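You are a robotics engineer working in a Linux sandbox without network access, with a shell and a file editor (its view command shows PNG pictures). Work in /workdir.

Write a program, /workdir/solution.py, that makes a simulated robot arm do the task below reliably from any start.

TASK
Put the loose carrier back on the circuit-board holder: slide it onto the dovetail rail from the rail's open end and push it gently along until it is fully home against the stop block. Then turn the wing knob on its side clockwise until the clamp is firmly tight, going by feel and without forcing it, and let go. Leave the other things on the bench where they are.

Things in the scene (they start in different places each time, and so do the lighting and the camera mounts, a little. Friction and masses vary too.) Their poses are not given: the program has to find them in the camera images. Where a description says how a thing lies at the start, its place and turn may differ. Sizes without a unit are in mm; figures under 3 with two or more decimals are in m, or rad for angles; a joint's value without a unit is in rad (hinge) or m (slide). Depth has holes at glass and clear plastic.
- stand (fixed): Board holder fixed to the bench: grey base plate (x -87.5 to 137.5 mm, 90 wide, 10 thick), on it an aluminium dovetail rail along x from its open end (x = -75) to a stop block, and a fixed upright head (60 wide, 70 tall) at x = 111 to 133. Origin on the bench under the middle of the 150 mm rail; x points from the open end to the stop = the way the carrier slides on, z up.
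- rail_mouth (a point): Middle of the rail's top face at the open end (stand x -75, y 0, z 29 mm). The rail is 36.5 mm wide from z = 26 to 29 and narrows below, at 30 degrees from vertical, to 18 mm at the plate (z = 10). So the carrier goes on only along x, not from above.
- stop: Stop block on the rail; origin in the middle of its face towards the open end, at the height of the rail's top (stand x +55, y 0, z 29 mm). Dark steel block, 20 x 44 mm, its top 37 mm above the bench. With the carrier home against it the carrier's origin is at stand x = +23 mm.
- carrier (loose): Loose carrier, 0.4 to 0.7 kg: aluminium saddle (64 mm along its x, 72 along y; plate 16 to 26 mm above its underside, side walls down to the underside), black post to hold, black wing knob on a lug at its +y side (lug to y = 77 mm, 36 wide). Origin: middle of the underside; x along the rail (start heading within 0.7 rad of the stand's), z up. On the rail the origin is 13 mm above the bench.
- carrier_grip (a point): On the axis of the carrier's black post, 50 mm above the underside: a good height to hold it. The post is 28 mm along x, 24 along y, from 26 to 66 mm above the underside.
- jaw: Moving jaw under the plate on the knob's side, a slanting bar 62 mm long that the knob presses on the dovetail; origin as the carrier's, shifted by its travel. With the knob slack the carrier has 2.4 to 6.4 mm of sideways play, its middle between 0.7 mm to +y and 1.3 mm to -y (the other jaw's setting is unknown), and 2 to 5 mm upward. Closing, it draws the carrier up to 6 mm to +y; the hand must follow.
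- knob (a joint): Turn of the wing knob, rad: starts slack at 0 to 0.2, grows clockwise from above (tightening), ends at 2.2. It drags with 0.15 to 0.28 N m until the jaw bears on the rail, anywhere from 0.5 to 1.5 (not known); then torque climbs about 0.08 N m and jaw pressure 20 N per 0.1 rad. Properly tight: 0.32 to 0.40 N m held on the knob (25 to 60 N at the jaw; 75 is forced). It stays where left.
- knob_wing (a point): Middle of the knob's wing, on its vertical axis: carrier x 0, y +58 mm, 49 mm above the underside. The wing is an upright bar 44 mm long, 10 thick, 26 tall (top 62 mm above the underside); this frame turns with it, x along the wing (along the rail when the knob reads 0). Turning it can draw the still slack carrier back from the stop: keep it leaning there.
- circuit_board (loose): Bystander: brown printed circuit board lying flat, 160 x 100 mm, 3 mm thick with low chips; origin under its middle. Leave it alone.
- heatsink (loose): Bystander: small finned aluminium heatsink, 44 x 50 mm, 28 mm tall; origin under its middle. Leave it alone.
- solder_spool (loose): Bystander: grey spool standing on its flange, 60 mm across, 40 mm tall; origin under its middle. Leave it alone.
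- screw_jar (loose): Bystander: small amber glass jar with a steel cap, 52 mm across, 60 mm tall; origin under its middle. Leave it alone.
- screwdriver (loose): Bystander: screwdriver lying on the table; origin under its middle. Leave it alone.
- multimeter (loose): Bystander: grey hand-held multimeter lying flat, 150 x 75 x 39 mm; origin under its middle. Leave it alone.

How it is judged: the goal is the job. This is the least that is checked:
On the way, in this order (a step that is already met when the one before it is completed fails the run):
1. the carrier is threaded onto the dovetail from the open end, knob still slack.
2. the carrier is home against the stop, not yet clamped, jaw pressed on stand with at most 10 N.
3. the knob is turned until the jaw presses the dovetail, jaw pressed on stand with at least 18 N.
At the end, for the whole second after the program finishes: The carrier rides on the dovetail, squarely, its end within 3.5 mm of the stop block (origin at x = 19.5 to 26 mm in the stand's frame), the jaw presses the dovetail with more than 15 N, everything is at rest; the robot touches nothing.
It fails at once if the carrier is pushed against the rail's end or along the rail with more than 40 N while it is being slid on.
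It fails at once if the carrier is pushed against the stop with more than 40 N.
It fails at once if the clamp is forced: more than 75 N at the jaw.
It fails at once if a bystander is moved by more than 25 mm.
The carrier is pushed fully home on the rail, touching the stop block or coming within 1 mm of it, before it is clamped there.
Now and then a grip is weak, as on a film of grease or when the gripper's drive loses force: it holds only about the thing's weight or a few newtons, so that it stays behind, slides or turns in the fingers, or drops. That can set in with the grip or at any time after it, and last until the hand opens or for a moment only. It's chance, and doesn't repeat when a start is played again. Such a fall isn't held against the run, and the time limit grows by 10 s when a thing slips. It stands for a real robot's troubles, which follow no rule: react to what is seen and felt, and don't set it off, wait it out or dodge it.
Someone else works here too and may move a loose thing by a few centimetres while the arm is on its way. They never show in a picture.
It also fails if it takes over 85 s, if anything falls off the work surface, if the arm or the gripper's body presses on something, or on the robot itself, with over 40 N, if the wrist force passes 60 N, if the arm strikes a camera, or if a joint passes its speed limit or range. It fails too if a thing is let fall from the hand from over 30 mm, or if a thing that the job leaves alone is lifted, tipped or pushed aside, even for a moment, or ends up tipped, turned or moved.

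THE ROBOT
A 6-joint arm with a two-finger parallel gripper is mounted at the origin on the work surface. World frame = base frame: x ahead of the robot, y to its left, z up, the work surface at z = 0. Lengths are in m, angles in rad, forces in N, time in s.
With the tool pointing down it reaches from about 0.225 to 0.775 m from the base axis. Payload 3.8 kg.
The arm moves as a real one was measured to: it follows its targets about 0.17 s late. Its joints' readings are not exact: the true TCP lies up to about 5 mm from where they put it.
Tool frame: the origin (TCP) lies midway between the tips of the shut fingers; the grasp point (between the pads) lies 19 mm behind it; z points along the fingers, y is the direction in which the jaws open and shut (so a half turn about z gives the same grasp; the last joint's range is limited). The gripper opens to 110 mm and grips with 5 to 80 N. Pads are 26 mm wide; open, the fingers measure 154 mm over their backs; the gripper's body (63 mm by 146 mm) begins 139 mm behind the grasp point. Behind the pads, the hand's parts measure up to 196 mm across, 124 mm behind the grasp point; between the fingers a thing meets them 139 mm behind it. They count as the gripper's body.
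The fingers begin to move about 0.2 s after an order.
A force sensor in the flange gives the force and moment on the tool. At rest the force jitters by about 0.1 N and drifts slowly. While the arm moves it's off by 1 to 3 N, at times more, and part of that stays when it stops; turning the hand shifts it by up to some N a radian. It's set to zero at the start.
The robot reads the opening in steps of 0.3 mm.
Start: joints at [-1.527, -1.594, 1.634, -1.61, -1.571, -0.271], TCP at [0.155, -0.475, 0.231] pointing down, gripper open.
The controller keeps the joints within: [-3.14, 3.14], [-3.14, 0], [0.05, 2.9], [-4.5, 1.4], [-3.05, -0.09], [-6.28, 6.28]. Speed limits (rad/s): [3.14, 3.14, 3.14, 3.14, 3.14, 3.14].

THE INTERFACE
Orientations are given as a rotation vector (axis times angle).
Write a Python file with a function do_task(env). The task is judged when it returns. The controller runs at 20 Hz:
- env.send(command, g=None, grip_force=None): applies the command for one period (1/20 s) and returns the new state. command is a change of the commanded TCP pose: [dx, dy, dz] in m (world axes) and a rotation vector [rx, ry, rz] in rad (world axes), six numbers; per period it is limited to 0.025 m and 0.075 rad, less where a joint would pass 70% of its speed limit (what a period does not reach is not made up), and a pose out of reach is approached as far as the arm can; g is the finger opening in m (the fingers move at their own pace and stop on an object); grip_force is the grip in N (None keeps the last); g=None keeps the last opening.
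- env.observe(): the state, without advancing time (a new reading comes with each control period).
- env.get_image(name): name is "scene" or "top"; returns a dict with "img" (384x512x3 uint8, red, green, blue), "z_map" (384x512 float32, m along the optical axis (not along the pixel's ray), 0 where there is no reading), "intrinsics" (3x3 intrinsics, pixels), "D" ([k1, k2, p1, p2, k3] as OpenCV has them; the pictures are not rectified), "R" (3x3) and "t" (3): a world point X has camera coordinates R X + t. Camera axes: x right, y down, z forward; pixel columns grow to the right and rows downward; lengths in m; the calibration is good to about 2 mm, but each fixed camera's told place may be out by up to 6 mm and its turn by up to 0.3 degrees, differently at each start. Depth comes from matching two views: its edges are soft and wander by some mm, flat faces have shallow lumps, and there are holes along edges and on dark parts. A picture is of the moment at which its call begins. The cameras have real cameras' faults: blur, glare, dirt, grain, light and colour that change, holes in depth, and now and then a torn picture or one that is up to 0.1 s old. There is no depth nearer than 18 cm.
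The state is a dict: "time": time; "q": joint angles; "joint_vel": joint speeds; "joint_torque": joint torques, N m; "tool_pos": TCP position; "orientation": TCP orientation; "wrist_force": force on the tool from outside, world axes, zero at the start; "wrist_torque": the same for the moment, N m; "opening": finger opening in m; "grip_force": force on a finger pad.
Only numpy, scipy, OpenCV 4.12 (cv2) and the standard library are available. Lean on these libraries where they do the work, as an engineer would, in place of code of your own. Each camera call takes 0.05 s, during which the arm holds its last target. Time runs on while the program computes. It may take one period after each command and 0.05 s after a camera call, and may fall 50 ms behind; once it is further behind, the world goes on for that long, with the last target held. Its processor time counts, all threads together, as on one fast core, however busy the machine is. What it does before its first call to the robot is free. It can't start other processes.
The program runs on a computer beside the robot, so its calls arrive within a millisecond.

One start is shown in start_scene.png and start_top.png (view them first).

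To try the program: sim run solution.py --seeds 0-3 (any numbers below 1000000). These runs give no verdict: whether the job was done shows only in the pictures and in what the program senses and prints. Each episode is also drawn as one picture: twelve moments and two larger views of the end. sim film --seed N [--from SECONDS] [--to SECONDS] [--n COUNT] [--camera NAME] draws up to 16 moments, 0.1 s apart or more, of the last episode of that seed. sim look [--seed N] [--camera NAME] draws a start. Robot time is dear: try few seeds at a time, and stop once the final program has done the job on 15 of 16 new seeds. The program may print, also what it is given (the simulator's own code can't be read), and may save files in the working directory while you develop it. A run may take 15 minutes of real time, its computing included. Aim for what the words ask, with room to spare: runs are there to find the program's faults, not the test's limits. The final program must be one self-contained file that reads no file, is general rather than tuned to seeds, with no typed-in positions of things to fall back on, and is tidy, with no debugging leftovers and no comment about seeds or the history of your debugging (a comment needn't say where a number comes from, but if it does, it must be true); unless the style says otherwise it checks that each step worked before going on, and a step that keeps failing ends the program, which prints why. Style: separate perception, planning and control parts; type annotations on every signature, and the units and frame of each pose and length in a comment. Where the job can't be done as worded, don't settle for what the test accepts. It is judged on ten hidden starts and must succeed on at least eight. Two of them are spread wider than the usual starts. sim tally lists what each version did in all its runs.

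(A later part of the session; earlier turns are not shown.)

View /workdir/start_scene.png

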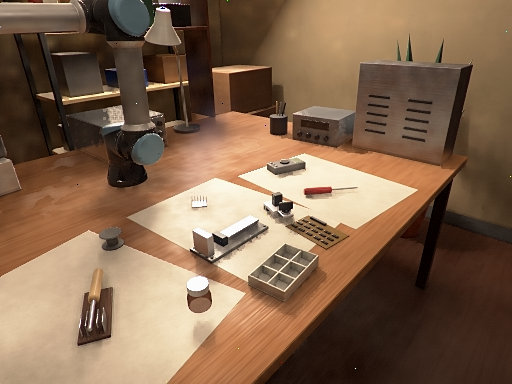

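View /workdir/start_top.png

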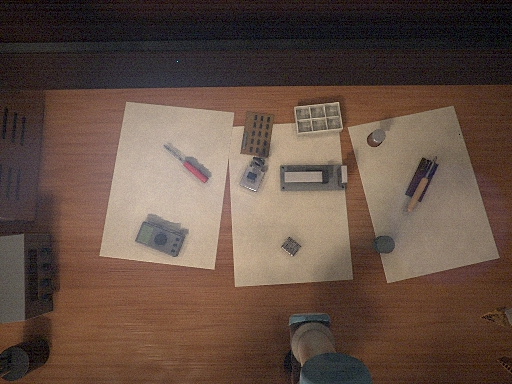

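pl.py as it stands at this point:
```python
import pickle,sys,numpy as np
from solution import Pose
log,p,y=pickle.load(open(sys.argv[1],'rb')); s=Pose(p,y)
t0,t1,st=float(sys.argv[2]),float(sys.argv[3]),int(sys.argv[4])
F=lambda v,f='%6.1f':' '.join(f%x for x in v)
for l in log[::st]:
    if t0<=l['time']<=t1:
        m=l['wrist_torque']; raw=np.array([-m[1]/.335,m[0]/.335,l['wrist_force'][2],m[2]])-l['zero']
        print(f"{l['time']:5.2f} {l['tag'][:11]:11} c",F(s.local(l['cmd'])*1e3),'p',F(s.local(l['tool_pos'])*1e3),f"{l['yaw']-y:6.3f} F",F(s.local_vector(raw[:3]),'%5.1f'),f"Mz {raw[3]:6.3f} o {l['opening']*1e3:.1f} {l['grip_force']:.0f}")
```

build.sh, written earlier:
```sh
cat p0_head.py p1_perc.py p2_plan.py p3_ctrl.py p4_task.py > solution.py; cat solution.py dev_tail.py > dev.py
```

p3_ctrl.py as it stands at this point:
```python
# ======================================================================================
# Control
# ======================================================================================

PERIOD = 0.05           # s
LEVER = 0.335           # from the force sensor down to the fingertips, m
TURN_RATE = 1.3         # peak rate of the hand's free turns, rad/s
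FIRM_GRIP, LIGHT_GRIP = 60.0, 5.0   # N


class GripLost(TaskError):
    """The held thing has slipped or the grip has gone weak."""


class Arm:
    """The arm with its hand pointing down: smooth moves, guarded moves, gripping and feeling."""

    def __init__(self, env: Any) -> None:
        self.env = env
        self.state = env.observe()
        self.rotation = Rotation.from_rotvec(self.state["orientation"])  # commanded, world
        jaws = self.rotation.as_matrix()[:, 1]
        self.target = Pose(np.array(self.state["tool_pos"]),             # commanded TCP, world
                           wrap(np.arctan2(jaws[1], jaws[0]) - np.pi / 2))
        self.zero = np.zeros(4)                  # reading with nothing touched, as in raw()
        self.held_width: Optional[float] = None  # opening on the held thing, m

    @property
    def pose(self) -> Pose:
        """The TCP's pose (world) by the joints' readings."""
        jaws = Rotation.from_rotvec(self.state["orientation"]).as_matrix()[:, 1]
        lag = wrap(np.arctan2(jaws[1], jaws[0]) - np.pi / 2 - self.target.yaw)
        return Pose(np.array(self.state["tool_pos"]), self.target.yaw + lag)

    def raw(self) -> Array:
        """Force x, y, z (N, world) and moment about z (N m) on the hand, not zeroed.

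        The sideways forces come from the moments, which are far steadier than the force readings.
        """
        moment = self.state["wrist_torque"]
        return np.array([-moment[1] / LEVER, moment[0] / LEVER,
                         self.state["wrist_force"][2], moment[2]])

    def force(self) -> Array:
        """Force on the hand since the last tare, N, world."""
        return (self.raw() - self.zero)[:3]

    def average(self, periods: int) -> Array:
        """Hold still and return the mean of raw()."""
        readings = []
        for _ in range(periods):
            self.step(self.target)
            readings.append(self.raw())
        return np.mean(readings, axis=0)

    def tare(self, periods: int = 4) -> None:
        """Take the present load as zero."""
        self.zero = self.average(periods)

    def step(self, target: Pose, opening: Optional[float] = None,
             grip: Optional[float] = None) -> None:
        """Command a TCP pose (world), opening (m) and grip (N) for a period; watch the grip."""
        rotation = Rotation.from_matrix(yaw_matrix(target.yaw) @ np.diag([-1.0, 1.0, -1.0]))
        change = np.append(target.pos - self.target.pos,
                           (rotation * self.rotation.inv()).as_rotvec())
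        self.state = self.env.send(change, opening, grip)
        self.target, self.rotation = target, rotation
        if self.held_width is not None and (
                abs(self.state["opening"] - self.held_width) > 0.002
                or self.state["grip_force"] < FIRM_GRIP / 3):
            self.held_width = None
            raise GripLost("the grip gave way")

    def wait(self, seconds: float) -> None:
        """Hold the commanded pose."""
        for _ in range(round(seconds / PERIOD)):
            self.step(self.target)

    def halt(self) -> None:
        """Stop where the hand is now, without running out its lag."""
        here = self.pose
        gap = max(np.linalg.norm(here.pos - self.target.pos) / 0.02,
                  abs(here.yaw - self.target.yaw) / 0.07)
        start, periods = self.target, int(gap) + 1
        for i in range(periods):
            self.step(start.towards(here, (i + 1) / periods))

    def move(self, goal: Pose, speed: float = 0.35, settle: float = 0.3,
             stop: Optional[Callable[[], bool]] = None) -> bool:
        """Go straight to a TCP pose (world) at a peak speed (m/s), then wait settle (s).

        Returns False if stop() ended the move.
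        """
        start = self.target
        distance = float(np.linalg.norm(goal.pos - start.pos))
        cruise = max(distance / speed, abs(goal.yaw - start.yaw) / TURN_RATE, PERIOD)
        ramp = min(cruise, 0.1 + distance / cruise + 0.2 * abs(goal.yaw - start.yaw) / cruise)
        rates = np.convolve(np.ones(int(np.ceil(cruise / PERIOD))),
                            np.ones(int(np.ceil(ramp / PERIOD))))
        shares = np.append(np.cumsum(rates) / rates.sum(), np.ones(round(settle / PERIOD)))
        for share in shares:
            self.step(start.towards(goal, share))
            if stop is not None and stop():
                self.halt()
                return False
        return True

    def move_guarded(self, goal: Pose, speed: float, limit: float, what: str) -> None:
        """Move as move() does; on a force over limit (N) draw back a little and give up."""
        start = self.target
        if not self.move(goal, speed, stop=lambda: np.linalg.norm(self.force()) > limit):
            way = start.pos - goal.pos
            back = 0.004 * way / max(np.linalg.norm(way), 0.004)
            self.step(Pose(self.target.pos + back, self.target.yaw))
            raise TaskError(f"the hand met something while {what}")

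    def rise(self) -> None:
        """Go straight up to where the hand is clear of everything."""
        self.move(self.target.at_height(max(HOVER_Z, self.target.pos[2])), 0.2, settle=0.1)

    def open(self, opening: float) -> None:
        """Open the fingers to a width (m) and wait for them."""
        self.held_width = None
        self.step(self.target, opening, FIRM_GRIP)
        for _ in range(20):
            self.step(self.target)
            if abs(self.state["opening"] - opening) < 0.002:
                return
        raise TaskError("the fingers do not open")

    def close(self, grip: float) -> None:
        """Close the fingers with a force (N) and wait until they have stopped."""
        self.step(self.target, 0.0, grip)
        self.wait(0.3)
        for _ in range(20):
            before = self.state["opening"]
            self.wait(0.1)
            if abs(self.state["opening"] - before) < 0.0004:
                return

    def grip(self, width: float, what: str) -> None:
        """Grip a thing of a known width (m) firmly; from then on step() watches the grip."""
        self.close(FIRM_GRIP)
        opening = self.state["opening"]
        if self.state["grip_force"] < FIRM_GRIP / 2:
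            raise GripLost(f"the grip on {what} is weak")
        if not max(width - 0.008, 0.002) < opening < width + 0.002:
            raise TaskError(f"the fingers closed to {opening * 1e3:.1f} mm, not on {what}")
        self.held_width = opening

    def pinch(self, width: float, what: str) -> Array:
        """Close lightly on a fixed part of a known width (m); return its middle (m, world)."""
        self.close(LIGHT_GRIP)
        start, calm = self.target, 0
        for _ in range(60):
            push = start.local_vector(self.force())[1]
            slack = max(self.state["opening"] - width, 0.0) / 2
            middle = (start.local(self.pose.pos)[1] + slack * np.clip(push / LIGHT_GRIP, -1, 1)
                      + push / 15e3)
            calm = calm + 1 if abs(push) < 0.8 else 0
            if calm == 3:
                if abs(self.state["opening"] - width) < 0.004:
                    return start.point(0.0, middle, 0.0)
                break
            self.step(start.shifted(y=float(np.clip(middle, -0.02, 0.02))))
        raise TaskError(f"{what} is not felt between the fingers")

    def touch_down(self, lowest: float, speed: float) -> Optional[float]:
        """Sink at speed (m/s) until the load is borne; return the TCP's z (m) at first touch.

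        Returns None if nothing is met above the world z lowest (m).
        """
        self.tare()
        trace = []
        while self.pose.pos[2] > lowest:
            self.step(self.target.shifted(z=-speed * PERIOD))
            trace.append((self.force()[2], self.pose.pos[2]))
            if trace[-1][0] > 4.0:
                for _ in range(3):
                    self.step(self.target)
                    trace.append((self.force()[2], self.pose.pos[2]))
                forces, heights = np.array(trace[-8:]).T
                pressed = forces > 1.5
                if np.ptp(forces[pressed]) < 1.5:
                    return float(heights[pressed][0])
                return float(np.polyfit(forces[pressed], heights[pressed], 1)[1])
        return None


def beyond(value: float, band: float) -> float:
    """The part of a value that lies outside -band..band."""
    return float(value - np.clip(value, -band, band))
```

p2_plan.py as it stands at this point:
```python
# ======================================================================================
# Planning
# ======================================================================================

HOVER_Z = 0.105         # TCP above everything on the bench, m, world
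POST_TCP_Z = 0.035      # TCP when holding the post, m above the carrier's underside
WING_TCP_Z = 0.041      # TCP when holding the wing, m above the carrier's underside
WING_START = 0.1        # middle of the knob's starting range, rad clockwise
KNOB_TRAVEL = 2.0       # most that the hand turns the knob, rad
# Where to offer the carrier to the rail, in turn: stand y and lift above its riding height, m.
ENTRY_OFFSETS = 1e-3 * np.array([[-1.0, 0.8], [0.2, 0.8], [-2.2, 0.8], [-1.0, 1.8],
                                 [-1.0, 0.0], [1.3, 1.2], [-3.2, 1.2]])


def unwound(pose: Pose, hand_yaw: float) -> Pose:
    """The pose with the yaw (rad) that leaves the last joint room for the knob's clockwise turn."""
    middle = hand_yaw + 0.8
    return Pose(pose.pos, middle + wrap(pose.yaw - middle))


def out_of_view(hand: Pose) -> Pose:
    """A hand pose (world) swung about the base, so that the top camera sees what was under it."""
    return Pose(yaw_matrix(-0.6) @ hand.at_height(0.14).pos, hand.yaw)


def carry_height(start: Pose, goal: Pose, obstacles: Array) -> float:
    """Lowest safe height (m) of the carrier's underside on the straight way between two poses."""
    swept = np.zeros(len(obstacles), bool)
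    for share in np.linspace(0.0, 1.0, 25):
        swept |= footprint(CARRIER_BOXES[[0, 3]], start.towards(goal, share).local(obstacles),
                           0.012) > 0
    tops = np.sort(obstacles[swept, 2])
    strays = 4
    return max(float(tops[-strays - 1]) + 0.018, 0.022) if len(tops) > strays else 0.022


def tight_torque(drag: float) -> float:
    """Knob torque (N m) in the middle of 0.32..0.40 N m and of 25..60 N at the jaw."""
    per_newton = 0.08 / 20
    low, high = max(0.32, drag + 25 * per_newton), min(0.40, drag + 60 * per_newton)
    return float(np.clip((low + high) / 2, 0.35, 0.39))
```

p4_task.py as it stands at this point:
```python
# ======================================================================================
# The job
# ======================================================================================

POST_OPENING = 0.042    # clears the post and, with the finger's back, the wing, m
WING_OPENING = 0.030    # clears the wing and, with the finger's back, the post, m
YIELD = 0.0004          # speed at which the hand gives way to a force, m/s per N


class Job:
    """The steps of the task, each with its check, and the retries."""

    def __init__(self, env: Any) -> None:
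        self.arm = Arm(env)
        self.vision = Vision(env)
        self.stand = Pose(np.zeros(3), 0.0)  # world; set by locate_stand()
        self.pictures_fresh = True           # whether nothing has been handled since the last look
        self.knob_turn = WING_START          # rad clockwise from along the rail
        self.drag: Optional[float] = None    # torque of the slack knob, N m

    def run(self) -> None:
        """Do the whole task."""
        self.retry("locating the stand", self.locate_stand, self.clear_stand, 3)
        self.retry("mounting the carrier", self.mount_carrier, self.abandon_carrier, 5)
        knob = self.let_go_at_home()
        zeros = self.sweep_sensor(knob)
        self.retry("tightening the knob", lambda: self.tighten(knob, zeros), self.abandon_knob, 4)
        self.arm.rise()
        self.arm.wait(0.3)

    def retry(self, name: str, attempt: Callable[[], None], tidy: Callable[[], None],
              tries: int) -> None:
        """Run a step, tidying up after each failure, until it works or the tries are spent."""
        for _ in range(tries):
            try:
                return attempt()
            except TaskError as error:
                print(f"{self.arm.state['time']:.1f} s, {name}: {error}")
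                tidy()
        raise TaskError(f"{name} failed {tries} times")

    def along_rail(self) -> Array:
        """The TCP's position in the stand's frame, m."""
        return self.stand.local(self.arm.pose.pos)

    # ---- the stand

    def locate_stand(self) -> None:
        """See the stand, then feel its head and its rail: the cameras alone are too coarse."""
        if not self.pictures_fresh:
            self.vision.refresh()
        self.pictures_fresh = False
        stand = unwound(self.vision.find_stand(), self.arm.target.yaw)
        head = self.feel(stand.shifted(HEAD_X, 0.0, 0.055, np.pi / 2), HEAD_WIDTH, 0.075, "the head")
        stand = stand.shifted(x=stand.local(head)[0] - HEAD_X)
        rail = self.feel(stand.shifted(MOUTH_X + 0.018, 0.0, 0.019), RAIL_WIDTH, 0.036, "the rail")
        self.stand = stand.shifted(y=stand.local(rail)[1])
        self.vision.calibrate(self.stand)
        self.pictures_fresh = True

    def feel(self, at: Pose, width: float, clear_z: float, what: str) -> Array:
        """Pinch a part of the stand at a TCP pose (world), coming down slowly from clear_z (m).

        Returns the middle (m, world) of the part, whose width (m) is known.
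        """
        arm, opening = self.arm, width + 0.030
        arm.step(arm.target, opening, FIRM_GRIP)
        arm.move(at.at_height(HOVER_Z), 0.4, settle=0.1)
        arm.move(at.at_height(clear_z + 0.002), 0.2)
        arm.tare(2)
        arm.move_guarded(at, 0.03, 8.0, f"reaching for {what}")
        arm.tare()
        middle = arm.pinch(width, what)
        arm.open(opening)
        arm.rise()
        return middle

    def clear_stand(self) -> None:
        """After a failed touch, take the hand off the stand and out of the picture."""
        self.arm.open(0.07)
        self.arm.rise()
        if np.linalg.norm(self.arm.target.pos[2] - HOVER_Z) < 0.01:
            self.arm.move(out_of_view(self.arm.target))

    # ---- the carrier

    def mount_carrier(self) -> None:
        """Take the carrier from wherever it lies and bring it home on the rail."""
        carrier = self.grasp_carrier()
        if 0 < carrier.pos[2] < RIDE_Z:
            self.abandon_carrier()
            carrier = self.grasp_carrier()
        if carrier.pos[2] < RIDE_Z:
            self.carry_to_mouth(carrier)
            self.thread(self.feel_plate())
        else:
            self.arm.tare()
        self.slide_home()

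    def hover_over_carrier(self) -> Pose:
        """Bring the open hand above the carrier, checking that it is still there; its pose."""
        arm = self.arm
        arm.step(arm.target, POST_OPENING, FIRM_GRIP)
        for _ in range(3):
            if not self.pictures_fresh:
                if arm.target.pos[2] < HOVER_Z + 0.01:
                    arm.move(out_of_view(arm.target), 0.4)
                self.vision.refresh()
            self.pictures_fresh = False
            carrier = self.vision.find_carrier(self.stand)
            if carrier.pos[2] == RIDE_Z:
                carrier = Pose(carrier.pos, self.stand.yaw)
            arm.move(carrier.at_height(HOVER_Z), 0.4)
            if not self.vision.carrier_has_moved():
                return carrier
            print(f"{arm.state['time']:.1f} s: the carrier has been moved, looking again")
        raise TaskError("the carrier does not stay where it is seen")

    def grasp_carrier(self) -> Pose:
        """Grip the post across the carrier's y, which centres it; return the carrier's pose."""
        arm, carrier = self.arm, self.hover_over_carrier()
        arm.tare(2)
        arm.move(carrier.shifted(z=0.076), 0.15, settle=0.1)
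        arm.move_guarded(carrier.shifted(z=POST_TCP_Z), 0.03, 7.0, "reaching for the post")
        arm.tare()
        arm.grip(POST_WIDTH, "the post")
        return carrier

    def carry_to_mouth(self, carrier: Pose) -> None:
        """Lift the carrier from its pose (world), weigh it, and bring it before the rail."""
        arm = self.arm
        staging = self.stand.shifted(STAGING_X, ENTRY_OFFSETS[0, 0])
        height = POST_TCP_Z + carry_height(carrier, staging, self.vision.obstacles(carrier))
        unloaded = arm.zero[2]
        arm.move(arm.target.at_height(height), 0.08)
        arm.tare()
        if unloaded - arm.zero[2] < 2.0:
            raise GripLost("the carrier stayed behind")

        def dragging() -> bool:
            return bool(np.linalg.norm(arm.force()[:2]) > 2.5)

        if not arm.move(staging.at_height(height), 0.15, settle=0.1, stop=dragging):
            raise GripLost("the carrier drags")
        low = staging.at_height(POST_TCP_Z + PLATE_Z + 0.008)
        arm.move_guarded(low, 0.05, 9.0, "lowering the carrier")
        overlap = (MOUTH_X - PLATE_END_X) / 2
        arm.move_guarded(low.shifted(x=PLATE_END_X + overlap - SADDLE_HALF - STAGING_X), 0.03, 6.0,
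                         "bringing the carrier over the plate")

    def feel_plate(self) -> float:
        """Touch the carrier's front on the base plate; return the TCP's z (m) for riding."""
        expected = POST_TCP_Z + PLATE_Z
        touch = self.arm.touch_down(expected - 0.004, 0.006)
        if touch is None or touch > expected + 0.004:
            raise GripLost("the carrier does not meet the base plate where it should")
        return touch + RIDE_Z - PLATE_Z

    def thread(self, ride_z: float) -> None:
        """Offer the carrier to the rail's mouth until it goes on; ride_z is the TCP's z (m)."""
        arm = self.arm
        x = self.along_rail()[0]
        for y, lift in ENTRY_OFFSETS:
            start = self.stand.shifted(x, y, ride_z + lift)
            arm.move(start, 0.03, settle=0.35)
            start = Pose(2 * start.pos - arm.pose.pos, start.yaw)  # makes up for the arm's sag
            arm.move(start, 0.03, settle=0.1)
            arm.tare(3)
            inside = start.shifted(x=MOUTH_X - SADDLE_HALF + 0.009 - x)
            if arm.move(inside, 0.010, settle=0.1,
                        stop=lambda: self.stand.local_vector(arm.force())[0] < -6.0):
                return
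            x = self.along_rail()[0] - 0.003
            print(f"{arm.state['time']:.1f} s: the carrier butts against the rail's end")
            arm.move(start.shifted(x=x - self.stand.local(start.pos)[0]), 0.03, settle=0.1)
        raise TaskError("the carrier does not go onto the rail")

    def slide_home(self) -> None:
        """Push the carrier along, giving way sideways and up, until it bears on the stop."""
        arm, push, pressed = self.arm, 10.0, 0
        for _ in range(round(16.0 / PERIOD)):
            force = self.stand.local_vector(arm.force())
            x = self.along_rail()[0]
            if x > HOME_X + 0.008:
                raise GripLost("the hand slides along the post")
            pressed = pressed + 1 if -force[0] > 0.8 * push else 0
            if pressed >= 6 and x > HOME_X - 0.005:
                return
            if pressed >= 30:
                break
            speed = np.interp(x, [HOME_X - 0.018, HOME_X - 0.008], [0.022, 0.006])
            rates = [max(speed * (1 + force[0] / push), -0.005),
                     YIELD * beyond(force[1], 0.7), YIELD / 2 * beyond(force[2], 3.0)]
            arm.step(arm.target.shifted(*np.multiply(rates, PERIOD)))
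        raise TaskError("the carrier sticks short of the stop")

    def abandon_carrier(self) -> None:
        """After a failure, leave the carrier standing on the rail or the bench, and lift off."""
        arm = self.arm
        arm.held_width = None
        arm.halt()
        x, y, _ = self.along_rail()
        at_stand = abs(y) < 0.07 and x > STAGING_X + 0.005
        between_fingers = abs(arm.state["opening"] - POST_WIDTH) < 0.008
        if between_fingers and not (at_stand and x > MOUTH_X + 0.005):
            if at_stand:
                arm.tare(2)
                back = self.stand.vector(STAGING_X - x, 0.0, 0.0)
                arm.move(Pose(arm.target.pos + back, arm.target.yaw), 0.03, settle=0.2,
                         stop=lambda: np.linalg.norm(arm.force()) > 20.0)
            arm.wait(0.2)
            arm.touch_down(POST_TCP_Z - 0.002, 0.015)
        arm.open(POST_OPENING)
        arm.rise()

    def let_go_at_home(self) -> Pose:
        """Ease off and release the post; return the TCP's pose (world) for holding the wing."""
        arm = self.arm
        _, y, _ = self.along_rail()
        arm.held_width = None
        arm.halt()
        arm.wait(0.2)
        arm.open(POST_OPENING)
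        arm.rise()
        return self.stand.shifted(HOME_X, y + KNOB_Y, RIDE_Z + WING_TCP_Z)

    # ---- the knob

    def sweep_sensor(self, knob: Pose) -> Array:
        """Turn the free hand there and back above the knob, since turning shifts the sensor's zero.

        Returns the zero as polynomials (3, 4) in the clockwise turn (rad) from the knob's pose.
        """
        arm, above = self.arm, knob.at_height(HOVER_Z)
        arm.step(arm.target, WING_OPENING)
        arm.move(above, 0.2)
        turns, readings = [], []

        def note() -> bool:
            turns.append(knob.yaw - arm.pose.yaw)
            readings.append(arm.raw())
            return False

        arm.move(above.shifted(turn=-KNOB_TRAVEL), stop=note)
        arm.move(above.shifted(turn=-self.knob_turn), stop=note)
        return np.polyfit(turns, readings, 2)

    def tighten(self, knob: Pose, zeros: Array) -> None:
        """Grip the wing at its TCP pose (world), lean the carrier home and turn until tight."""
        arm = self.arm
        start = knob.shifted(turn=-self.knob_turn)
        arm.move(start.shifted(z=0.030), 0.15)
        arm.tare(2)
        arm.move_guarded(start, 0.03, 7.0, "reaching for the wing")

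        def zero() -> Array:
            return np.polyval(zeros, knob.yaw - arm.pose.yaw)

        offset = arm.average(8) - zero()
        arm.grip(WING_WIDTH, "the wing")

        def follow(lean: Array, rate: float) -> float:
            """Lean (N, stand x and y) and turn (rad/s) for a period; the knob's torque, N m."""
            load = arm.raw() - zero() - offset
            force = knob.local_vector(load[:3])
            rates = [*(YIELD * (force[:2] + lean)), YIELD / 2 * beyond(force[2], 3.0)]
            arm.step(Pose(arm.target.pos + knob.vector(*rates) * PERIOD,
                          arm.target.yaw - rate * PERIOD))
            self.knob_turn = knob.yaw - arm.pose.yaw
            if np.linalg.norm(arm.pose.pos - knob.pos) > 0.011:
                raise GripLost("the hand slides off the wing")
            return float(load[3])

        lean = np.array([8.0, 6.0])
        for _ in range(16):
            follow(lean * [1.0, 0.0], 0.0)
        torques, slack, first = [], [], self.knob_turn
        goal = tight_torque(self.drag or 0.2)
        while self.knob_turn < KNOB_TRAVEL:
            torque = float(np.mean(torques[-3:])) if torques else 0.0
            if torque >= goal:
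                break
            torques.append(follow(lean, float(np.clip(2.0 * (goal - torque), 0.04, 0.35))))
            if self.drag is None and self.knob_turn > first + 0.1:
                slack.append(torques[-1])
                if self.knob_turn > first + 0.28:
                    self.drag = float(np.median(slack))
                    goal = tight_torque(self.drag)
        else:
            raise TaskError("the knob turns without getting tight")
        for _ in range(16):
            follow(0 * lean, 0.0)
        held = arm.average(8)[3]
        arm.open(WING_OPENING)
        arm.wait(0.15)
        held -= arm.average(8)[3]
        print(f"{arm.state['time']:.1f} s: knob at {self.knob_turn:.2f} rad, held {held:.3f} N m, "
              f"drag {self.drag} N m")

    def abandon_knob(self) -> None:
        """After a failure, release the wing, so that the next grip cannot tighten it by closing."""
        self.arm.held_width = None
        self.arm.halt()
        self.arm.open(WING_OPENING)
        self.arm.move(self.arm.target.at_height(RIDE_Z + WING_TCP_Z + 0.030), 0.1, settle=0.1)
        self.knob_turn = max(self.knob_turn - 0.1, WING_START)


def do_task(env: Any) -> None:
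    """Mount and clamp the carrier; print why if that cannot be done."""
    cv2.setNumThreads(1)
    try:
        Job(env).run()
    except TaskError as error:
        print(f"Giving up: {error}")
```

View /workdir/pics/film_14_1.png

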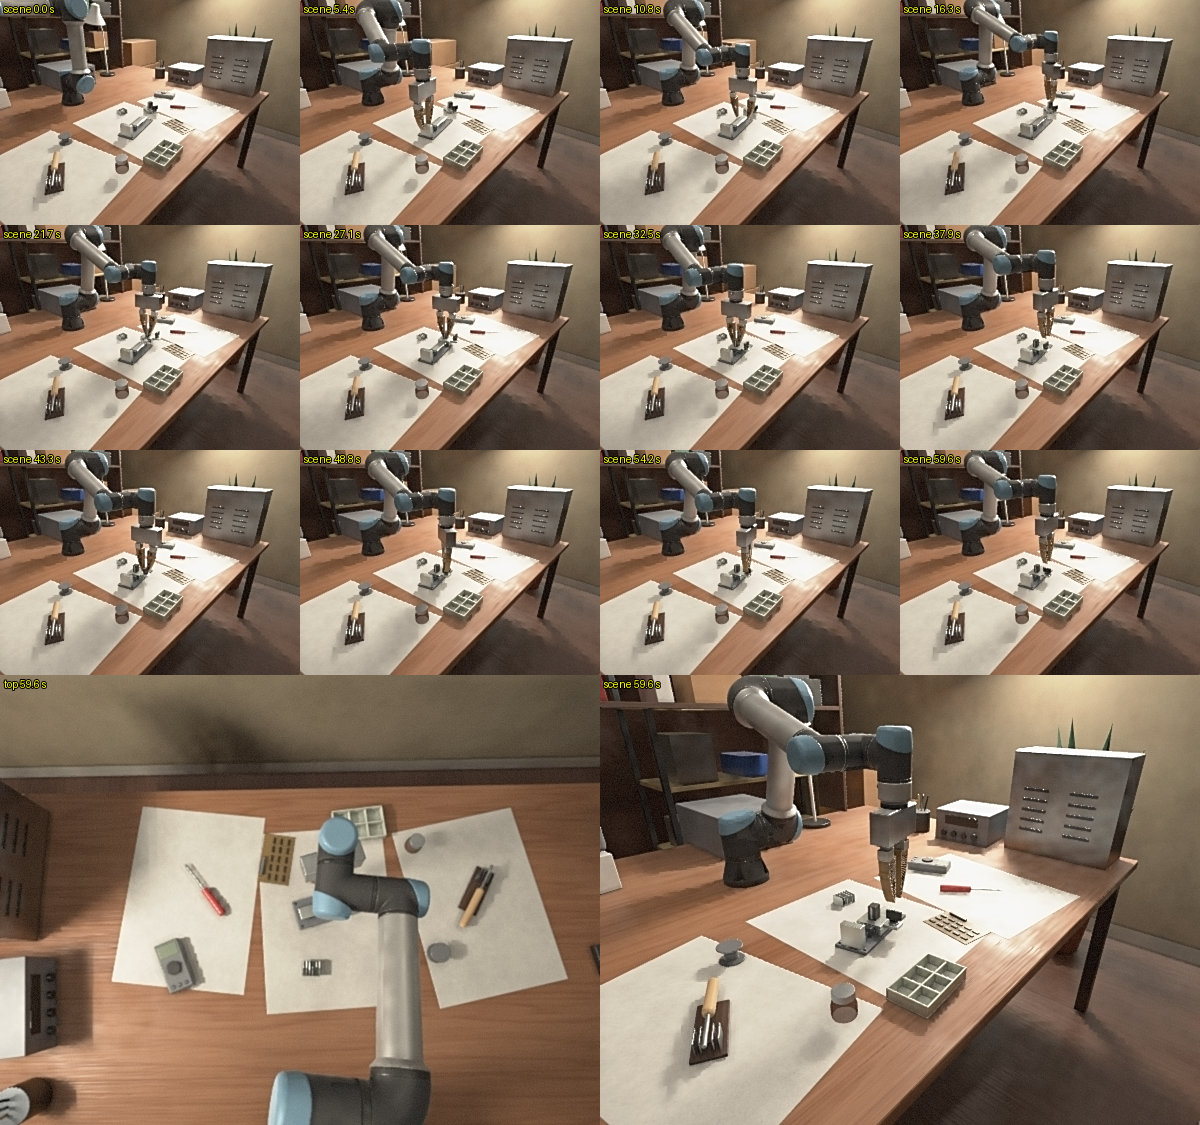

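```bash
cd /workdir; python3 - <<'E'
def sub(s,a,b):
    assert s.count(a)==1,a
    return s.replace(a,b)
s=open('p3_ctrl.py').read()
s=sub(s,"self.step(self.target, opening, FIRM_GRIP)\n        for","self.step(self.target, opening)\n        for")
s=sub(s,"TURN_RATE = 1.3 ","TURN_RATE = 1.45")
s=sub(s,'''        self.move(self.target.at_height(max(HOVER_Z, self.target.pos[2])), 0.2, settle=0.1)''','''        self.move(self.target.at_height(max(HOVER_Z, self.target.pos[2])), 0.3, settle=0.0)''')
s=sub(s,"ramp = min(cruise, 0.1 + distance / cruise + 0.2 * abs(goal.yaw - start.yaw) / cruise)","ramp = min(cruise, 0.05 + (0.7 * distance + 0.1 * abs(goal.yaw - start.yaw)) / cruise)")
s=sub(s,'''        if not self.move(goal, speed, stop=lambda: np.linalg.norm(self.force()) > limit):''','''        if not self.move(goal, speed, 0.25, lambda: np.linalg.norm(self.force()) > limit):''')
open('p3_ctrl.py','w').write(s)
s=open('p2_plan.py').read()
s=sub(s,"HOVER_Z = 0.105 ","HOVER_Z = 0.098 ")
s=sub(s,"KNOB_TRAVEL = 2.0 ","KNOB_TRAVEL = 1.9 ")
open('p2_plan.py','w').write(s)
s=open('p4_task.py').read()
s=sub(s,'''        arm.move(at.at_height(HOVER_Z), 0.4, settle=0.1)
        arm.move(at.at_height(clear_z + 0.002), 0.2)
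''','''        arm.move(at.at_height(HOVER_Z), 0.45, settle=0.0)
        arm.move(at.at_height(clear_z + 0.002), 0.25, settle=0.2)
''')
s=sub(s,'''        arm.tare()
        middle =''','''        arm.tare(3)
        middle =''')
s=sub(s,'''            speed = np.interp(x, [HOME_X - 0.018, HOME_X - 0.008], [0.022, 0.006])
            rates = [max(speed * (1 + force[0] / push), -0.005),
                     YIELD * beyond(force[1], 0.7), YIELD / 2 * beyond(force[2], 3.0)]
            arm.step(arm.target.shifted(*np.multiply(rates, PERIOD)))
''','''            speed = np.interp(x, [HOME_X - 0.018, HOME_X - 0.007], [0.030, 0.007])
            lean = 2.5 if x > MOUTH_X else 0.0
            change = PERIOD * np.array([max(speed * (1 + force[0] / push), -0.005),
                                        1.5 * YIELD * (force[1] + lean),
                                        YIELD / 2 * beyond(force[2], 3.0)])
            if -force[0] > push / 2:  # the target must not run far ahead of a stopped hand
                change[0] = min(change[0], x + 0.003 - self.stand.local(arm.target.pos)[0])
            arm.step(arm.target.shifted(*change))
''')
s=sub(s,'''        arm.move(above, 0.2)
        turns''','''        arm.move(above, 0.25, settle=0.1)
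        turns''')
s=sub(s,'''        arm.move(above.shifted(turn=-KNOB_TRAVEL), stop=note)
        arm.move(above.shifted(turn=-self.knob_turn), stop=note)''','''        arm.move(above.shifted(turn=-KNOB_TRAVEL), settle=0.1, stop=note)
        arm.move(above.shifted(turn=-self.knob_turn), settle=0.1, stop=note)''')
s=sub(s,'''        arm.move(start.shifted(z=0.030), 0.15)
''','''        arm.move(start.shifted(z=0.027), 0.15, settle=0.15)
''')
s=sub(s,'''        lean = np.array([8.0, 6.0])
        for _ in range(16):
            follow(lean * [1.0, 0.0], 0.0)
''','''        lean = np.array([3.5, 14.0])
        for _ in range(16):
            follow(lean, 0.0)
''')
s=sub(s,'''            torques.append(follow(lean, float(np.clip(2.0 * (goal - torque), 0.04, 0.35))))
''','''            rate = np.clip(2.0 * (goal - torque), 0.05, 0.35)
            if self.drag is not None:
                rate = max(rate, np.interp(torque - self.drag, [0.02, 0.06], [0.35, 0.0]))
            torques.append(follow(lean, float(rate)))
''')
open('p4_task.py','w').write(s)
E
sh build.sh; sim run dev.py --seeds 1-2; for f in $(ls -t logs/*|head -2); do echo $f; python3 pl.py $f 26 60 3 | grep -E "follow|tighten|let_go"; done
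```

```text
seed 1: ran (47.33 s, 0.88 s of it while the program computed)
  peaks (forces smoothed over 0.04 s; joint_speed as a share of its limit): {'wrist_N': 15.44, 'joint_speed': 0.54}
  printed:
    45.4 s: knob at 1.52 rad, held 0.370 N m, drag 0.26405865350168023 N m
    logs/576_63.pkl
seed 2: ran (49.72 s, 0.97 s of it while the program computed)
  peaks (forces smoothed over 0.04 s; joint_speed as a share of its limit): {'wrist_N': 15.49, 'joint_speed': 0.56}; upsets: ['carrier was moved 19 mm at 11.7 s']
  printed:
    12.4 s: the carrier has been moved, looking again
    47.9 s: knob at 0.98 rad, held 0.368 N m, drag 0.2609038543999913 N m
    logs/507_13.pkl
seed 1 drawn, picture: /workdir/pics/film_16_1.png
seed 2 drawn, picture: /workdir/pics/film_16_2.png
2 run
logs/507_13.pkl
33.52 let_go_at_h c   26.4    1.9   48.8 p   26.2    1.9   48.7  0.001 F  -8.8  -1.6   1.4 Mz  0.187 o 21.9 60
33.67 let_go_at_h c   26.4    1.9   48.8 p   26.0    1.7   48.6  0.001 F  -4.5   0.8   1.3 Mz  0.082 o 21.9 60
33.82 let_go_at_h c   26.4    1.9   48.8 p   25.9    1.6   48.4  0.001 F  -3.7   0.6   1.1 Mz  0.078 o 21.9 60
33.97 let_go_at_h c   26.4    1.9   48.8 p   26.4    1.9   48.7  0.001 F  -0.0   0.2   6.0 Mz -0.003 o 38.0 0
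34.12 let_go_at_h c   26.4    1.9   58.0 p   26.4    1.8   49.3  0.001 F  -0.1   0.2   5.4 Mz -0.006 o 41.8 0
34.27 let_go_at_h c   26.4    1.9   88.8 p   26.4    1.6   60.9  0.001 F   0.0   0.0   4.3 Mz  0.013 o 42.0 0
38.17 tighten     c   23.0   59.9   92.3 p   23.0   60.0   97.7 -0.132 F  -0.0   0.1   5.6 Mz  0.006 o 30.0 0
38.32 tighten     c   23.0   59.9   81.0 p   23.0   60.1   91.1 -0.106 F   0.0   0.2   6.9 Mz -0.009 o 30.0 0
38.47 tighten     c   23.0   59.9   81.0 p   23.0   59.9   83.3 -0.101 F  -0.0   0.2   5.4 Mz -0.006 o 30.0 0
38.62 tighten     c   23.0   59.9   80.2 p   23.0   59.9   81.4 -0.100 F   0.0   0.0   0.5 Mz -0.001 o 30.0 0
38.77 tighten     c   23.0   59.9   75.8 p   23.0   60.0   79.7 -0.100 F   0.1   0.1   0.7 Mz  0.020 o 30.0 0
38.92 tighten     c   23.0   59.9   71.3 p   23.0   60.0   75.9 -0.100 F   0.0   0.1   1.0 Mz  0.017 o 30.0 0
39.07 tighten     c   23.0   59.9   66.8 p   23.0   60.0   71.6 -0.100 F  -0.0  -0.0   0.3 Mz  0.018 o 30.0 0
39.22 tighten     c   23.0   59.9   62.2 p   23.0   59.9   67.1 -0.100 F   0.0  -0.0   0.4 Mz -0.011 o 30.0 0
39.37 tighten     c   23.0   59.9   57.7 p   23.0   60.0   62.6 -0.100 F   0.1  -0.0   1.0 Mz  0.001 o 30.0 0
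39.52 tighten     c   23.0   59.9   54.0 p   23.0   59.9   58.1 -0.100 F   0.1  -0.0  -0.3 Mz  0.008 o 30.0 0
39.67 tighten     c   23.0   59.9   54.0 p   23.0   59.9   54.9 -0.100 F  -0.0  -0.0  -0.2 Mz -0.020 o 30.0 0
39.82 tighten     c   23.0   59.9   54.0 p   23.0   59.9   54.2 -0.100 F   0.0   0.0   0.5 Mz  0.002 o 30.0 0
39.97 tighten     c   23.0   59.9   54.0 p   23.0   59.9   54.0 -0.100 F   0.0  -0.0   0.0 Mz  0.001 o 30.0 0
40.12 tighten     c   23.0   59.9   54.0 p   23.0   59.9   54.0 -0.100 F   0.0  -0.0   0.5 Mz -0.004 o 30.0 0
40.27 tighten     c   23.0   59.9   54.0 p   23.0   59.9   54.0 -0.100 F  -0.0   0.0   0.2 Mz  0.001 o 30.0 0
40.42 tighten     c   23.0   59.9   54.0 p   23.0   59.9   54.0 -0.100 F   0.0  -0.0   0.4 Mz -0.004 o 21.0 0
40.57 tighten     c   23.0   59.9   54.0 p   23.1   59.6   53.8 -0.100 F   0.8  -2.8   0.7 Mz  0.128 o 7.5 60
40.72 follow      c   23.2   60.4   54.0 p   23.1   59.6   53.8 -0.100 F   0.7  -3.2   0.8 Mz  0.134 o 7.5 60
40.87 follow      c   23.4   61.0   54.0 p   23.2   59.8   53.7 -0.100 F   0.1  -5.3   0.9 Mz  0.124 o 7.5 60
41.02 follow      c   23.6   61.5   54.0 p   23.2   60.0   53.6 -0.100 F  -1.0  -7.6   1.4 Mz  0.115 o 7.5 60
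41.17 follow      c   23.7   61.8   54.0 p   23.3   60.2   53.5 -0.100 F  -1.8  -9.4   1.6 Mz  0.116 o 7.5 60
41.32 follow      c   23.8   62.1   54.0 p   23.3   60.4   53.4 -0.100 F  -2.4 -10.8   1.7 Mz  0.124 o 7.5 60
41.47 follow      c   23.9   62.2   54.0 p   23.3   60.5   53.3 -0.099 F  -2.7 -11.8   1.5 Mz  0.132 o 7.5 60
41.62 follow      c   23.9   62.4   54.0 p   23.4   60.5   53.2 -0.110 F  -2.3 -12.6   1.8 Mz  0.267 o 7.5 60
41.77 follow      c   24.0   62.4   54.0 p   23.4   60.6   53.2 -0.151 F  -2.5 -13.2   2.2 Mz  0.254 o 7.5 60
41.92 follow      c   24.1   62.5   54.0 p   23.4   60.6   53.2 -0.191 F  -2.8 -13.7   3.1 Mz  0.252 o 7.8 60
42.07 follow      c   24.1   62.5   54.0 p   23.5   60.6   53.2 -0.224 F  -3.0 -13.9   3.0 Mz  0.270 o 7.8 60
42.22 follow      c   24.1   62.5   54.0 p   23.5   60.6   53.1 -0.255 F  -3.2 -14.1   3.4 Mz  0.258 o 7.8 60
42.37 follow      c   24.1   62.5   54.0 p   23.5   60.6   53.1 -0.286 F  -3.2 -14.2   3.7 Mz  0.251 o 7.8 60
42.52 follow      c   24.2   62.5   54.0 p   23.5   60.6   53.2 -0.315 F  -3.3 -14.2   3.8 Mz  0.251 o 7.8 60
42.67 follow      c   24.2   62.4   54.0 p   23.5   60.5   53.2 -0.345 F  -3.2 -14.2   3.4 Mz  0.242 o 7.8 60
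42.82 follow      c   24.2   62.4   54.0 p   23.5   60.5   53.1 -0.374 F  -3.4 -14.3   3.0 Mz  0.238 o 7.8 60
42.97 follow      c   24.2   62.4   54.0 p   23.5   60.5   53.2 -0.404 F  -3.5 -14.3   3.0 Mz  0.250 o 7.8 60
43.12 follow      c   24.2   62.4   54.0 p   23.5   60.5   53.2 -0.448 F  -4.0 -13.9   3.0 Mz  0.266 o 7.8 60
43.27 follow      c   24.1   62.4   54.0 p   23.4   60.5   53.2 -0.499 F  -4.4 -13.8   2.8 Mz  0.253 o 7.8 60
43.42 follow      c   24.1   62.4   54.0 p   23.3   60.6   53.2 -0.551 F  -4.8 -13.6   3.4 Mz  0.298 o 7.8 60
43.57 follow      c   24.0   62.5   54.1 p   23.2   60.6   53.3 -0.603 F  -5.3 -13.5   4.3 Mz  0.287 o 7.8 60
43.72 follow      c   23.9   62.5   54.1 p   23.1   60.7   53.3 -0.647 F  -5.2 -13.5   4.6 Mz  0.266 o 7.8 60
43.87 follow      c   23.8   62.5   54.1 p   23.0   60.7   53.3 -0.682 F  -5.2 -13.6   4.0 Mz  0.279 o 7.8 60
44.02 follow      c   23.7   62.6   54.1 p   22.9   60.7   53.4 -0.718 F  -5.2 -13.5   3.2 Mz  0.277 o 7.8 60
44.17 follow      c   23.6   62.6   54.1 p   22.8   60.8   53.4 -0.749 F  -5.2 -13.6   2.9 Mz  0.260 o 7.5 60
44.32 follow      c   23.5   62.6   54.1 p   22.7   60.8   53.4 -0.780 F  -5.0 -13.8   4.4 Mz  0.270 o 7.5 60
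44.47 follow      c   23.4   62.6   54.2 p   22.6   60.8   53.4 -0.819 F  -5.0 -14.0   4.6 Mz  0.272 o 7.5 60
44.62 follow      c   23.3   62.6   54.2 p   22.5   60.8   53.5 -0.855 F  -4.7 -14.3   5.0 Mz  0.286 o 7.8 60
44.77 follow      c   23.2   62.6   54.3 p   22.5   60.8   53.5 -0.880 F  -4.4 -14.4   5.2 Mz  0.295 o 7.8 60
44.92 follow      c   23.2   62.6   54.3 p   22.4   60.8   53.6 -0.900 F  -4.1 -14.4   5.4 Mz  0.332 o 7.8 60
45.07 follow      c   23.1   62.6   54.4 p   22.4   60.8   53.6 -0.916 F  -3.9 -14.4   5.0 Mz  0.289 o 7.8 60
45.22 follow      c   23.1   62.5   54.4 p   22.4   60.8   53.7 -0.929 F  -3.8 -14.3   4.8 Mz  0.315 o 7.8 60
45.37 follow      c   23.1   62.5   54.5 p   22.4   60.7   53.7 -0.941 F  -3.7 -14.3   4.4 Mz  0.337 o 7.8 60
45.52 follow      c   23.1   62.5   54.5 p   22.4   60.7   53.8 -0.951 F  -3.7 -14.1   4.0 Mz  0.355 o 7.8 60
45.67 follow      c   23.1   62.5   54.5 p   22.4   60.7   53.8 -0.959 F  -3.6 -14.2   3.9 Mz  0.347 o 7.8 60
45.82 follow      c   23.0   62.2   54.5 p   22.4   60.7   53.8 -0.967 F  -3.6 -14.1   4.1 Mz  0.355 o 7.8 60
45.97 follow      c   22.8   61.4   54.6 p   22.3   60.5   53.9 -0.973 F  -3.1 -11.9   3.7 Mz  0.352 o 7.8 60
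46.12 follow      c   22.6   60.8   54.6 p   22.3   60.3   54.1 -0.975 F  -2.4  -8.1   1.8 Mz  0.344 o 7.8 60
46.27 follow      c   22.5   60.4   54.6 p   22.2   60.1   54.2 -0.975 F  -1.9  -4.3  -0.9 Mz  0.352 o 7.8 60
46.42 follow      c   22.4   60.2   54.6 p   22.2   60.0   54.2 -0.976 F  -1.5  -1.2  -2.7 Mz  0.355 o 7.8 60
46.57 follow      c   22.3   60.1   54.6 p   22.2   59.9   54.3 -0.976 F  -1.0   0.0  -3.8 Mz  0.363 o 7.8 60
46.72 tighten     c   22.3   60.1   54.6 p   22.2   59.9   54.2 -0.976 F  -0.8   0.4  -4.0 Mz  0.351 o 7.8 60
46.87 tighten     c   22.3   60.1   54.6 p   22.2   59.9   54.2 -0.976 F  -0.8   0.4  -4.1 Mz  0.362 o 7.8 60
47.02 tighten     c   22.3   60.1   54.6 p   22.2   59.9   54.2 -0.976 F  -0.8   0.5  -4.0 Mz  0.369 o 7.8 60
47.17 tighten     c   22.3   60.1   54.6 p   22.2   59.9   54.2 -0.976 F  -0.8   0.4  -3.9 Mz  0.345 o 7.8 60
47.32 tighten     c   22.3   60.1   54.6 p   22.3   60.1   54.5 -0.976 F   0.1   0.0   0.1 Mz -0.002 o 28.5 0
47.47 tighten     c   22.3   60.1   54.6 p   22.3   60.1   54.6 -0.976 F   0.0   0.0   0.0 Mz -0.012 o 30.0 0
47.62 tighten     c   22.3   60.1   54.6 p   22.3   60.1   54.6 -0.976 F  -0.0   0.0   0.0 Mz  0.011 o 30.0 0
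47.77 tighten     c   22.3   60.1   54.6 p   22.3   60.1   54.6 -0.976 F   0.0   0.0  -0.0 Mz -0.012 o 30.0 0
logs/576_63.pkl
29.47 let_go_at_h c   25.3    4.1   48.7 p   25.3    4.1   48.7  0.001 F -10.6  -2.7  -0.3 Mz  0.114 o 21.9 60
29.62 let_go_at_h c   25.3    4.1   48.7 p   24.9    4.0   48.4  0.001 F  -4.3   0.6  -0.1 Mz  0.040 o 21.9 60
29.77 let_go_at_h c   25.3    4.1   48.7 p   24.8    3.8   48.2  0.001 F  -2.8   0.7   0.3 Mz  0.036 o 21.9 60
29.92 let_go_at_h c   25.3    4.1   48.7 p   25.0    3.9   48.4  0.001 F   0.1   0.0   5.7 Mz -0.016 o 30.8 0
30.07 let_go_at_h c   25.3    4.1   51.8 p   25.3    4.1   48.7  0.001 F  -0.0   0.2   5.4 Mz -0.003 o 41.5 0
30.22 let_go_at_h c   25.3    4.1   79.5 p   25.2    3.8   54.6  0.001 F   0.1   0.1   3.0 Mz -0.018 o 42.0 0
30.37 let_go_at_h c   25.3    4.1   98.0 p   25.4    4.3   77.4  0.001 F   0.0   0.1   6.4 Mz -0.025 o 42.0 0
34.12 tighten     c   23.0   62.1   96.1 p   23.0   62.1   98.0 -0.154 F  -0.0   0.1   5.9 Mz  0.025 o 30.0 0
34.27 tighten     c   23.0   62.1   82.9 p   23.1   62.2   94.3 -0.111 F  -0.0   0.1   6.7 Mz  0.029 o 30.0 0
34.42 tighten     c   23.0   62.1   81.0 p   23.0   62.0   85.0 -0.102 F  -0.0   0.1   4.8 Mz  0.010 o 30.0 0
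34.57 tighten     c   23.0   62.1   81.0 p   23.0   62.0   81.7 -0.100 F  -0.0   0.2   6.6 Mz  0.015 o 30.0 0
34.72 tighten     c   23.0   62.1   77.2 p   23.0   62.1   80.6 -0.100 F   0.0  -0.0  -0.2 Mz -0.002 o 30.0 0
34.87 tighten     c   23.0   62.1   72.8 p   23.0   62.1   77.3 -0.100 F  -0.0  -0.1  -1.0 Mz -0.024 o 30.0 0
35.02 tighten     c   23.0   62.1   68.2 p   23.0   62.1   73.0 -0.100 F  -0.1  -0.0   0.3 Mz -0.013 o 30.0 0
35.17 tighten     c   23.0   62.1   63.8 p   23.0   62.1   68.6 -0.100 F  -0.1  -0.0   0.5 Mz  0.001 o 30.0 0
35.32 tighten     c   23.0   62.1   59.2 p   23.0   62.1   64.1 -0.100 F  -0.1  -0.0  -0.4 Mz -0.008 o 30.0 0
35.47 tighten     c   23.0   62.1   54.8 p   23.0   62.1   59.6 -0.100 F  -0.0  -0.0   0.5 Mz -0.001 o 30.0 0
35.62 tighten     c   23.0   62.1   54.0 p   23.0   62.0   55.6 -0.100 F   0.0  -0.0  -0.7 Mz -0.021 o 30.0 0
35.77 tighten     c   23.0   62.1   54.0 p   23.0   62.1   54.3 -0.100 F  -0.0  -0.0   0.1 Mz -0.009 o 30.0 0
35.92 tighten     c   23.0   62.1   54.0 p   23.0   62.1   54.0 -0.100 F  -0.0  -0.1  -0.0 Mz -0.008 o 30.0 0
36.07 tighten     c   23.0   62.1   54.0 p   23.0   62.1   54.0 -0.100 F  -0.1  -0.0   0.0 Mz -0.006 o 30.0 0
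36.22 tighten     c   23.0   62.1   54.0 p   23.0   62.1   54.0 -0.100 F  -0.0  -0.0   0.0 Mz -0.003 o 30.0 0
36.37 tighten     c   23.0   62.1   54.0 p   23.0   62.1   54.0 -0.100 F  -0.1  -0.0   0.1 Mz -0.003 o 30.0 0
36.52 tighten     c   23.0   62.1   54.0 p   23.0   62.1   54.0 -0.100 F   0.3   0.1  -1.6 Mz  0.010 o 7.5 60
36.67 follow      c   23.1   62.4   54.0 p   23.0   62.1   54.0 -0.100 F   0.3   0.1  -1.1 Mz  0.024 o 7.5 60
36.82 follow      c   23.3   63.2   54.0 p   23.1   62.3   53.9 -0.100 F  -0.1  -1.1  -1.5 Mz -0.003 o 7.5 60
36.97 follow      c   23.5   63.9   54.0 p   23.1   62.6   53.7 -0.100 F  -1.1  -4.5   0.0 Mz -0.013 o 7.5 60
37.12 follow      c   23.6   64.4   54.0 p   23.2   62.9   53.5 -0.100 F  -2.0  -7.9   0.4 Mz  0.003 o 7.5 60
37.27 follow      c   23.7   64.7   54.0 p   23.2   63.1   53.4 -0.100 F  -2.5 -10.4   1.1 Mz  0.005 o 7.5 60
37.42 follow      c   23.7   64.9   54.0 p   23.2   63.2   53.3 -0.100 F  -3.0 -12.2   1.6 Mz -0.014 o 7.5 60
37.57 follow      c   23.8   65.0   54.0 p   23.4   63.3   53.2 -0.103 F  -1.6 -12.9   0.9 Mz  0.251 o 7.5 60
37.72 follow      c   23.9   65.0   54.0 p   23.4   63.3   53.2 -0.136 F  -2.2 -13.8   1.2 Mz  0.274 o 7.5 60
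37.87 follow      c   24.0   65.0   54.0 p   23.5   63.3   53.2 -0.182 F  -2.3 -14.3   1.5 Mz  0.279 o 7.5 60
38.02 follow      c   24.0   65.0   54.0 p   23.5   63.2   53.2 -0.218 F  -2.5 -14.6   1.9 Mz  0.280 o 7.5 60
38.17 follow      c   24.1   65.0   54.0 p   23.5   63.2   53.1 -0.247 F  -2.8 -14.6   2.0 Mz  0.265 o 7.5 60
38.32 follow      c   24.1   65.0   54.0 p   23.6   63.2   53.2 -0.274 F  -3.0 -14.6   2.0 Mz  0.268 o 7.5 60
38.47 follow      c   24.1   64.9   54.0 p   23.6   63.2   53.2 -0.302 F  -3.2 -14.5   2.0 Mz  0.266 o 7.5 60
38.62 follow      c   24.2   64.9   54.0 p   23.6   63.1   53.1 -0.332 F  -3.3 -14.6   2.0 Mz  0.274 o 7.5 60
38.77 follow      c   24.2   64.9   54.0 p   23.6   63.1   53.2 -0.366 F  -3.5 -14.5   3.2 Mz  0.292 o 7.5 60
38.92 follow      c   24.2   64.8   54.0 p   23.6   63.1   53.2 -0.397 F  -3.5 -14.5   2.0 Mz  0.286 o 7.5 60
39.07 follow      c   24.2   64.8   54.0 p   23.6   63.1   53.1 -0.436 F  -3.6 -14.6   2.1 Mz  0.262 o 7.5 60
39.22 follow      c   24.2   64.8   54.0 p   23.6   63.0   53.2 -0.485 F  -3.7 -14.7   2.6 Mz  0.284 o 7.5 60
39.37 follow      c   24.2   64.8   54.0 p   23.5   63.0   53.1 -0.537 F  -3.7 -14.7   2.4 Mz  0.282 o 7.5 60
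39.52 follow      c   24.1   64.7   54.0 p   23.5   63.0   53.2 -0.589 F  -3.8 -14.8   2.8 Mz  0.308 o 7.5 60
39.67 follow      c   24.1   64.7   54.0 p   23.5   62.9   53.2 -0.642 F  -3.8 -14.9   2.4 Mz  0.292 o 7.5 60
39.82 follow      c   24.1   64.6   54.0 p   23.5   62.9   53.1 -0.694 F  -3.9 -14.9   2.2 Mz  0.299 o 7.5 60
39.97 follow      c   24.1   64.6   54.0 p   23.5   62.9   53.2 -0.747 F  -3.9 -14.9   2.4 Mz  0.295 o 7.5 60
40.12 follow      c   24.1   64.6   54.0 p   23.4   62.8   53.1 -0.799 F  -4.0 -14.8   2.7 Mz  0.297 o 7.5 60
40.27 follow      c   24.0   64.5   54.0 p   23.4   62.8   53.2 -0.852 F  -4.0 -14.8   2.1 Mz  0.300 o 7.5 60
40.42 follow      c   24.0   64.5   54.0 p   23.4   62.8   53.2 -0.904 F  -4.1 -14.7   3.0 Mz  0.310 o 7.5 60
40.57 follow      c   24.0   64.5   54.0 p   23.3   62.7   53.2 -0.957 F  -4.1 -14.7   2.4 Mz  0.276 o 7.5 60
40.72 follow      c   23.9   64.4   54.0 p   23.3   62.7   53.2 -1.009 F  -4.3 -14.7   2.1 Mz  0.292 o 7.5 60
40.87 follow      c   23.9   64.4   54.0 p   23.2   62.7   53.2 -1.061 F  -4.4 -14.7   2.9 Mz  0.284 o 7.5 60
41.02 follow      c   23.8   64.4   54.0 p   23.2   62.7   53.2 -1.114 F  -4.4 -14.4   2.9 Mz  0.291 o 7.5 60
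41.17 follow      c   23.8   64.4   54.0 p   23.1   62.6   53.2 -1.166 F  -4.4 -14.5   2.5 Mz  0.278 o 7.5 60
41.32 follow      c   23.7   64.3   54.0 p   23.1   62.6   53.2 -1.219 F  -4.4 -14.5   2.9 Mz  0.309 o 7.5 60
41.47 follow      c   23.7   64.3   54.0 p   23.0   62.6   53.2 -1.271 F  -4.4 -14.6   4.6 Mz  0.290 o 7.5 60
41.62 follow      c   23.6   64.3   54.1 p   23.0   62.6   53.2 -1.324 F  -4.5 -14.8   2.7 Mz  0.340 o 7.5 60
41.77 follow      c   23.6   64.3   54.1 p   22.9   62.6   53.3 -1.374 F  -4.6 -14.8   4.7 Mz  0.318 o 7.5 60
41.92 follow      c   23.5   64.2   54.1 p   22.9   62.6   53.4 -1.404 F  -4.5 -14.8   4.6 Mz  0.344 o 7.5 60
42.07 follow      c   23.5   64.2   54.1 p   22.9   62.6   53.4 -1.425 F  -4.4 -14.7   4.1 Mz  0.353 o 7.5 60
42.22 follow      c   23.4   64.2   54.2 p   22.8   62.6   53.5 -1.443 F  -4.3 -14.6   4.3 Mz  0.371 o 7.5 60
42.37 follow      c   23.4   64.1   54.2 p   22.8   62.5   53.5 -1.456 F  -4.1 -14.5   4.3 Mz  0.368 o 7.5 60
42.52 follow      c   23.4   64.1   54.2 p   22.8   62.5   53.6 -1.466 F  -4.0 -14.3   3.6 Mz  0.367 o 7.5 60
42.67 follow      c   23.3   64.1   54.3 p   22.8   62.5   53.6 -1.474 F  -3.9 -14.3   3.6 Mz  0.361 o 7.5 60
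42.82 follow      c   23.3   64.1   54.3 p   22.7   62.5   53.6 -1.482 F  -3.8 -14.3   3.2 Mz  0.352 o 7.5 60
42.97 follow      c   23.3   64.1   54.3 p   22.8   62.5   53.6 -1.490 F  -3.8 -14.2   2.7 Mz  0.375 o 7.5 60
43.12 follow      c   23.3   64.1   54.3 p   22.7   62.5   53.6 -1.497 F  -3.8 -14.3   3.1 Mz  0.366 o 7.5 60
43.27 follow      c   23.3   64.1   54.3 p   22.7   62.5   53.6 -1.505 F  -3.8 -14.2   3.5 Mz  0.395 o 7.5 60
43.42 follow      c   23.1   63.6   54.3 p   22.7   62.5   53.7 -1.512 F  -3.7 -13.9   3.3 Mz  0.413 o 7.5 60
43.57 follow      c   22.9   62.8   54.3 p   22.7   62.3   53.8 -1.516 F  -2.5 -10.5   2.0 Mz  0.388 o 7.5 60
43.72 follow      c   22.8   62.3   54.3 p   22.7   62.0   54.0 -1.517 F  -1.6  -6.6   0.5 Mz  0.391 o 7.5 60
43.87 follow      c   22.7   61.9   54.3 p   22.6   61.9   54.1 -1.518 F  -0.9  -3.4  -0.7 Mz  0.364 o 7.5 60
44.02 follow      c   22.7   61.8   54.3 p   22.6   61.8   54.1 -1.518 F  -0.5  -1.2  -1.6 Mz  0.400 o 7.5 60
44.17 tighten     c   22.7   61.8   54.3 p   22.6   61.7   54.1 -1.518 F  -0.2  -0.0  -2.1 Mz  0.372 o 7.5 60
44.32 tighten     c   22.7   61.8   54.3 p   22.6   61.7   54.2 -1.518 F  -0.2   0.3  -2.6 Mz  0.376 o 7.5 60
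44.47 tighten     c   22.7   61.8   54.3 p   22.6   61.7   54.2 -1.518 F  -0.1   0.2  -2.6 Mz  0.359 o 7.5 60
44.62 tighten     c   22.7   61.8   54.3 p   22.6   61.7   54.2 -1.518 F  -0.2   0.2  -2.4 Mz  0.384 o 7.5 60
44.77 tighten     c   22.7   61.8   54.3 p   22.6   61.7   54.2 -1.518 F   0.0  -0.2  -1.4 Mz -0.010 o 16.7 0
44.92 tighten     c   22.7   61.8   54.3 p   22.7   61.8   54.3 -1.518 F  -0.0  -0.2  -1.1 Mz  0.007 o 29.4 0
45.07 tighten     c   22.7   61.8   54.3 p   22.7   61.8   54.3 -1.518 F  -0.1  -0.2  -0.9 Mz  0.003 o 30.0 0
45.22 tighten     c   22.7   61.8   54.3 p   22.7   61.8   54.3 -1.518 F  -0.1  -0.2  -0.7 Mz  0.013 o 30.0 0
45.37 tighten     c   22.7   61.8   54.3 p   22.7   61.8   54.3 -1.518 F   0.0  -0.2  -0.7 Mz -0.002 o 30.0 0
```

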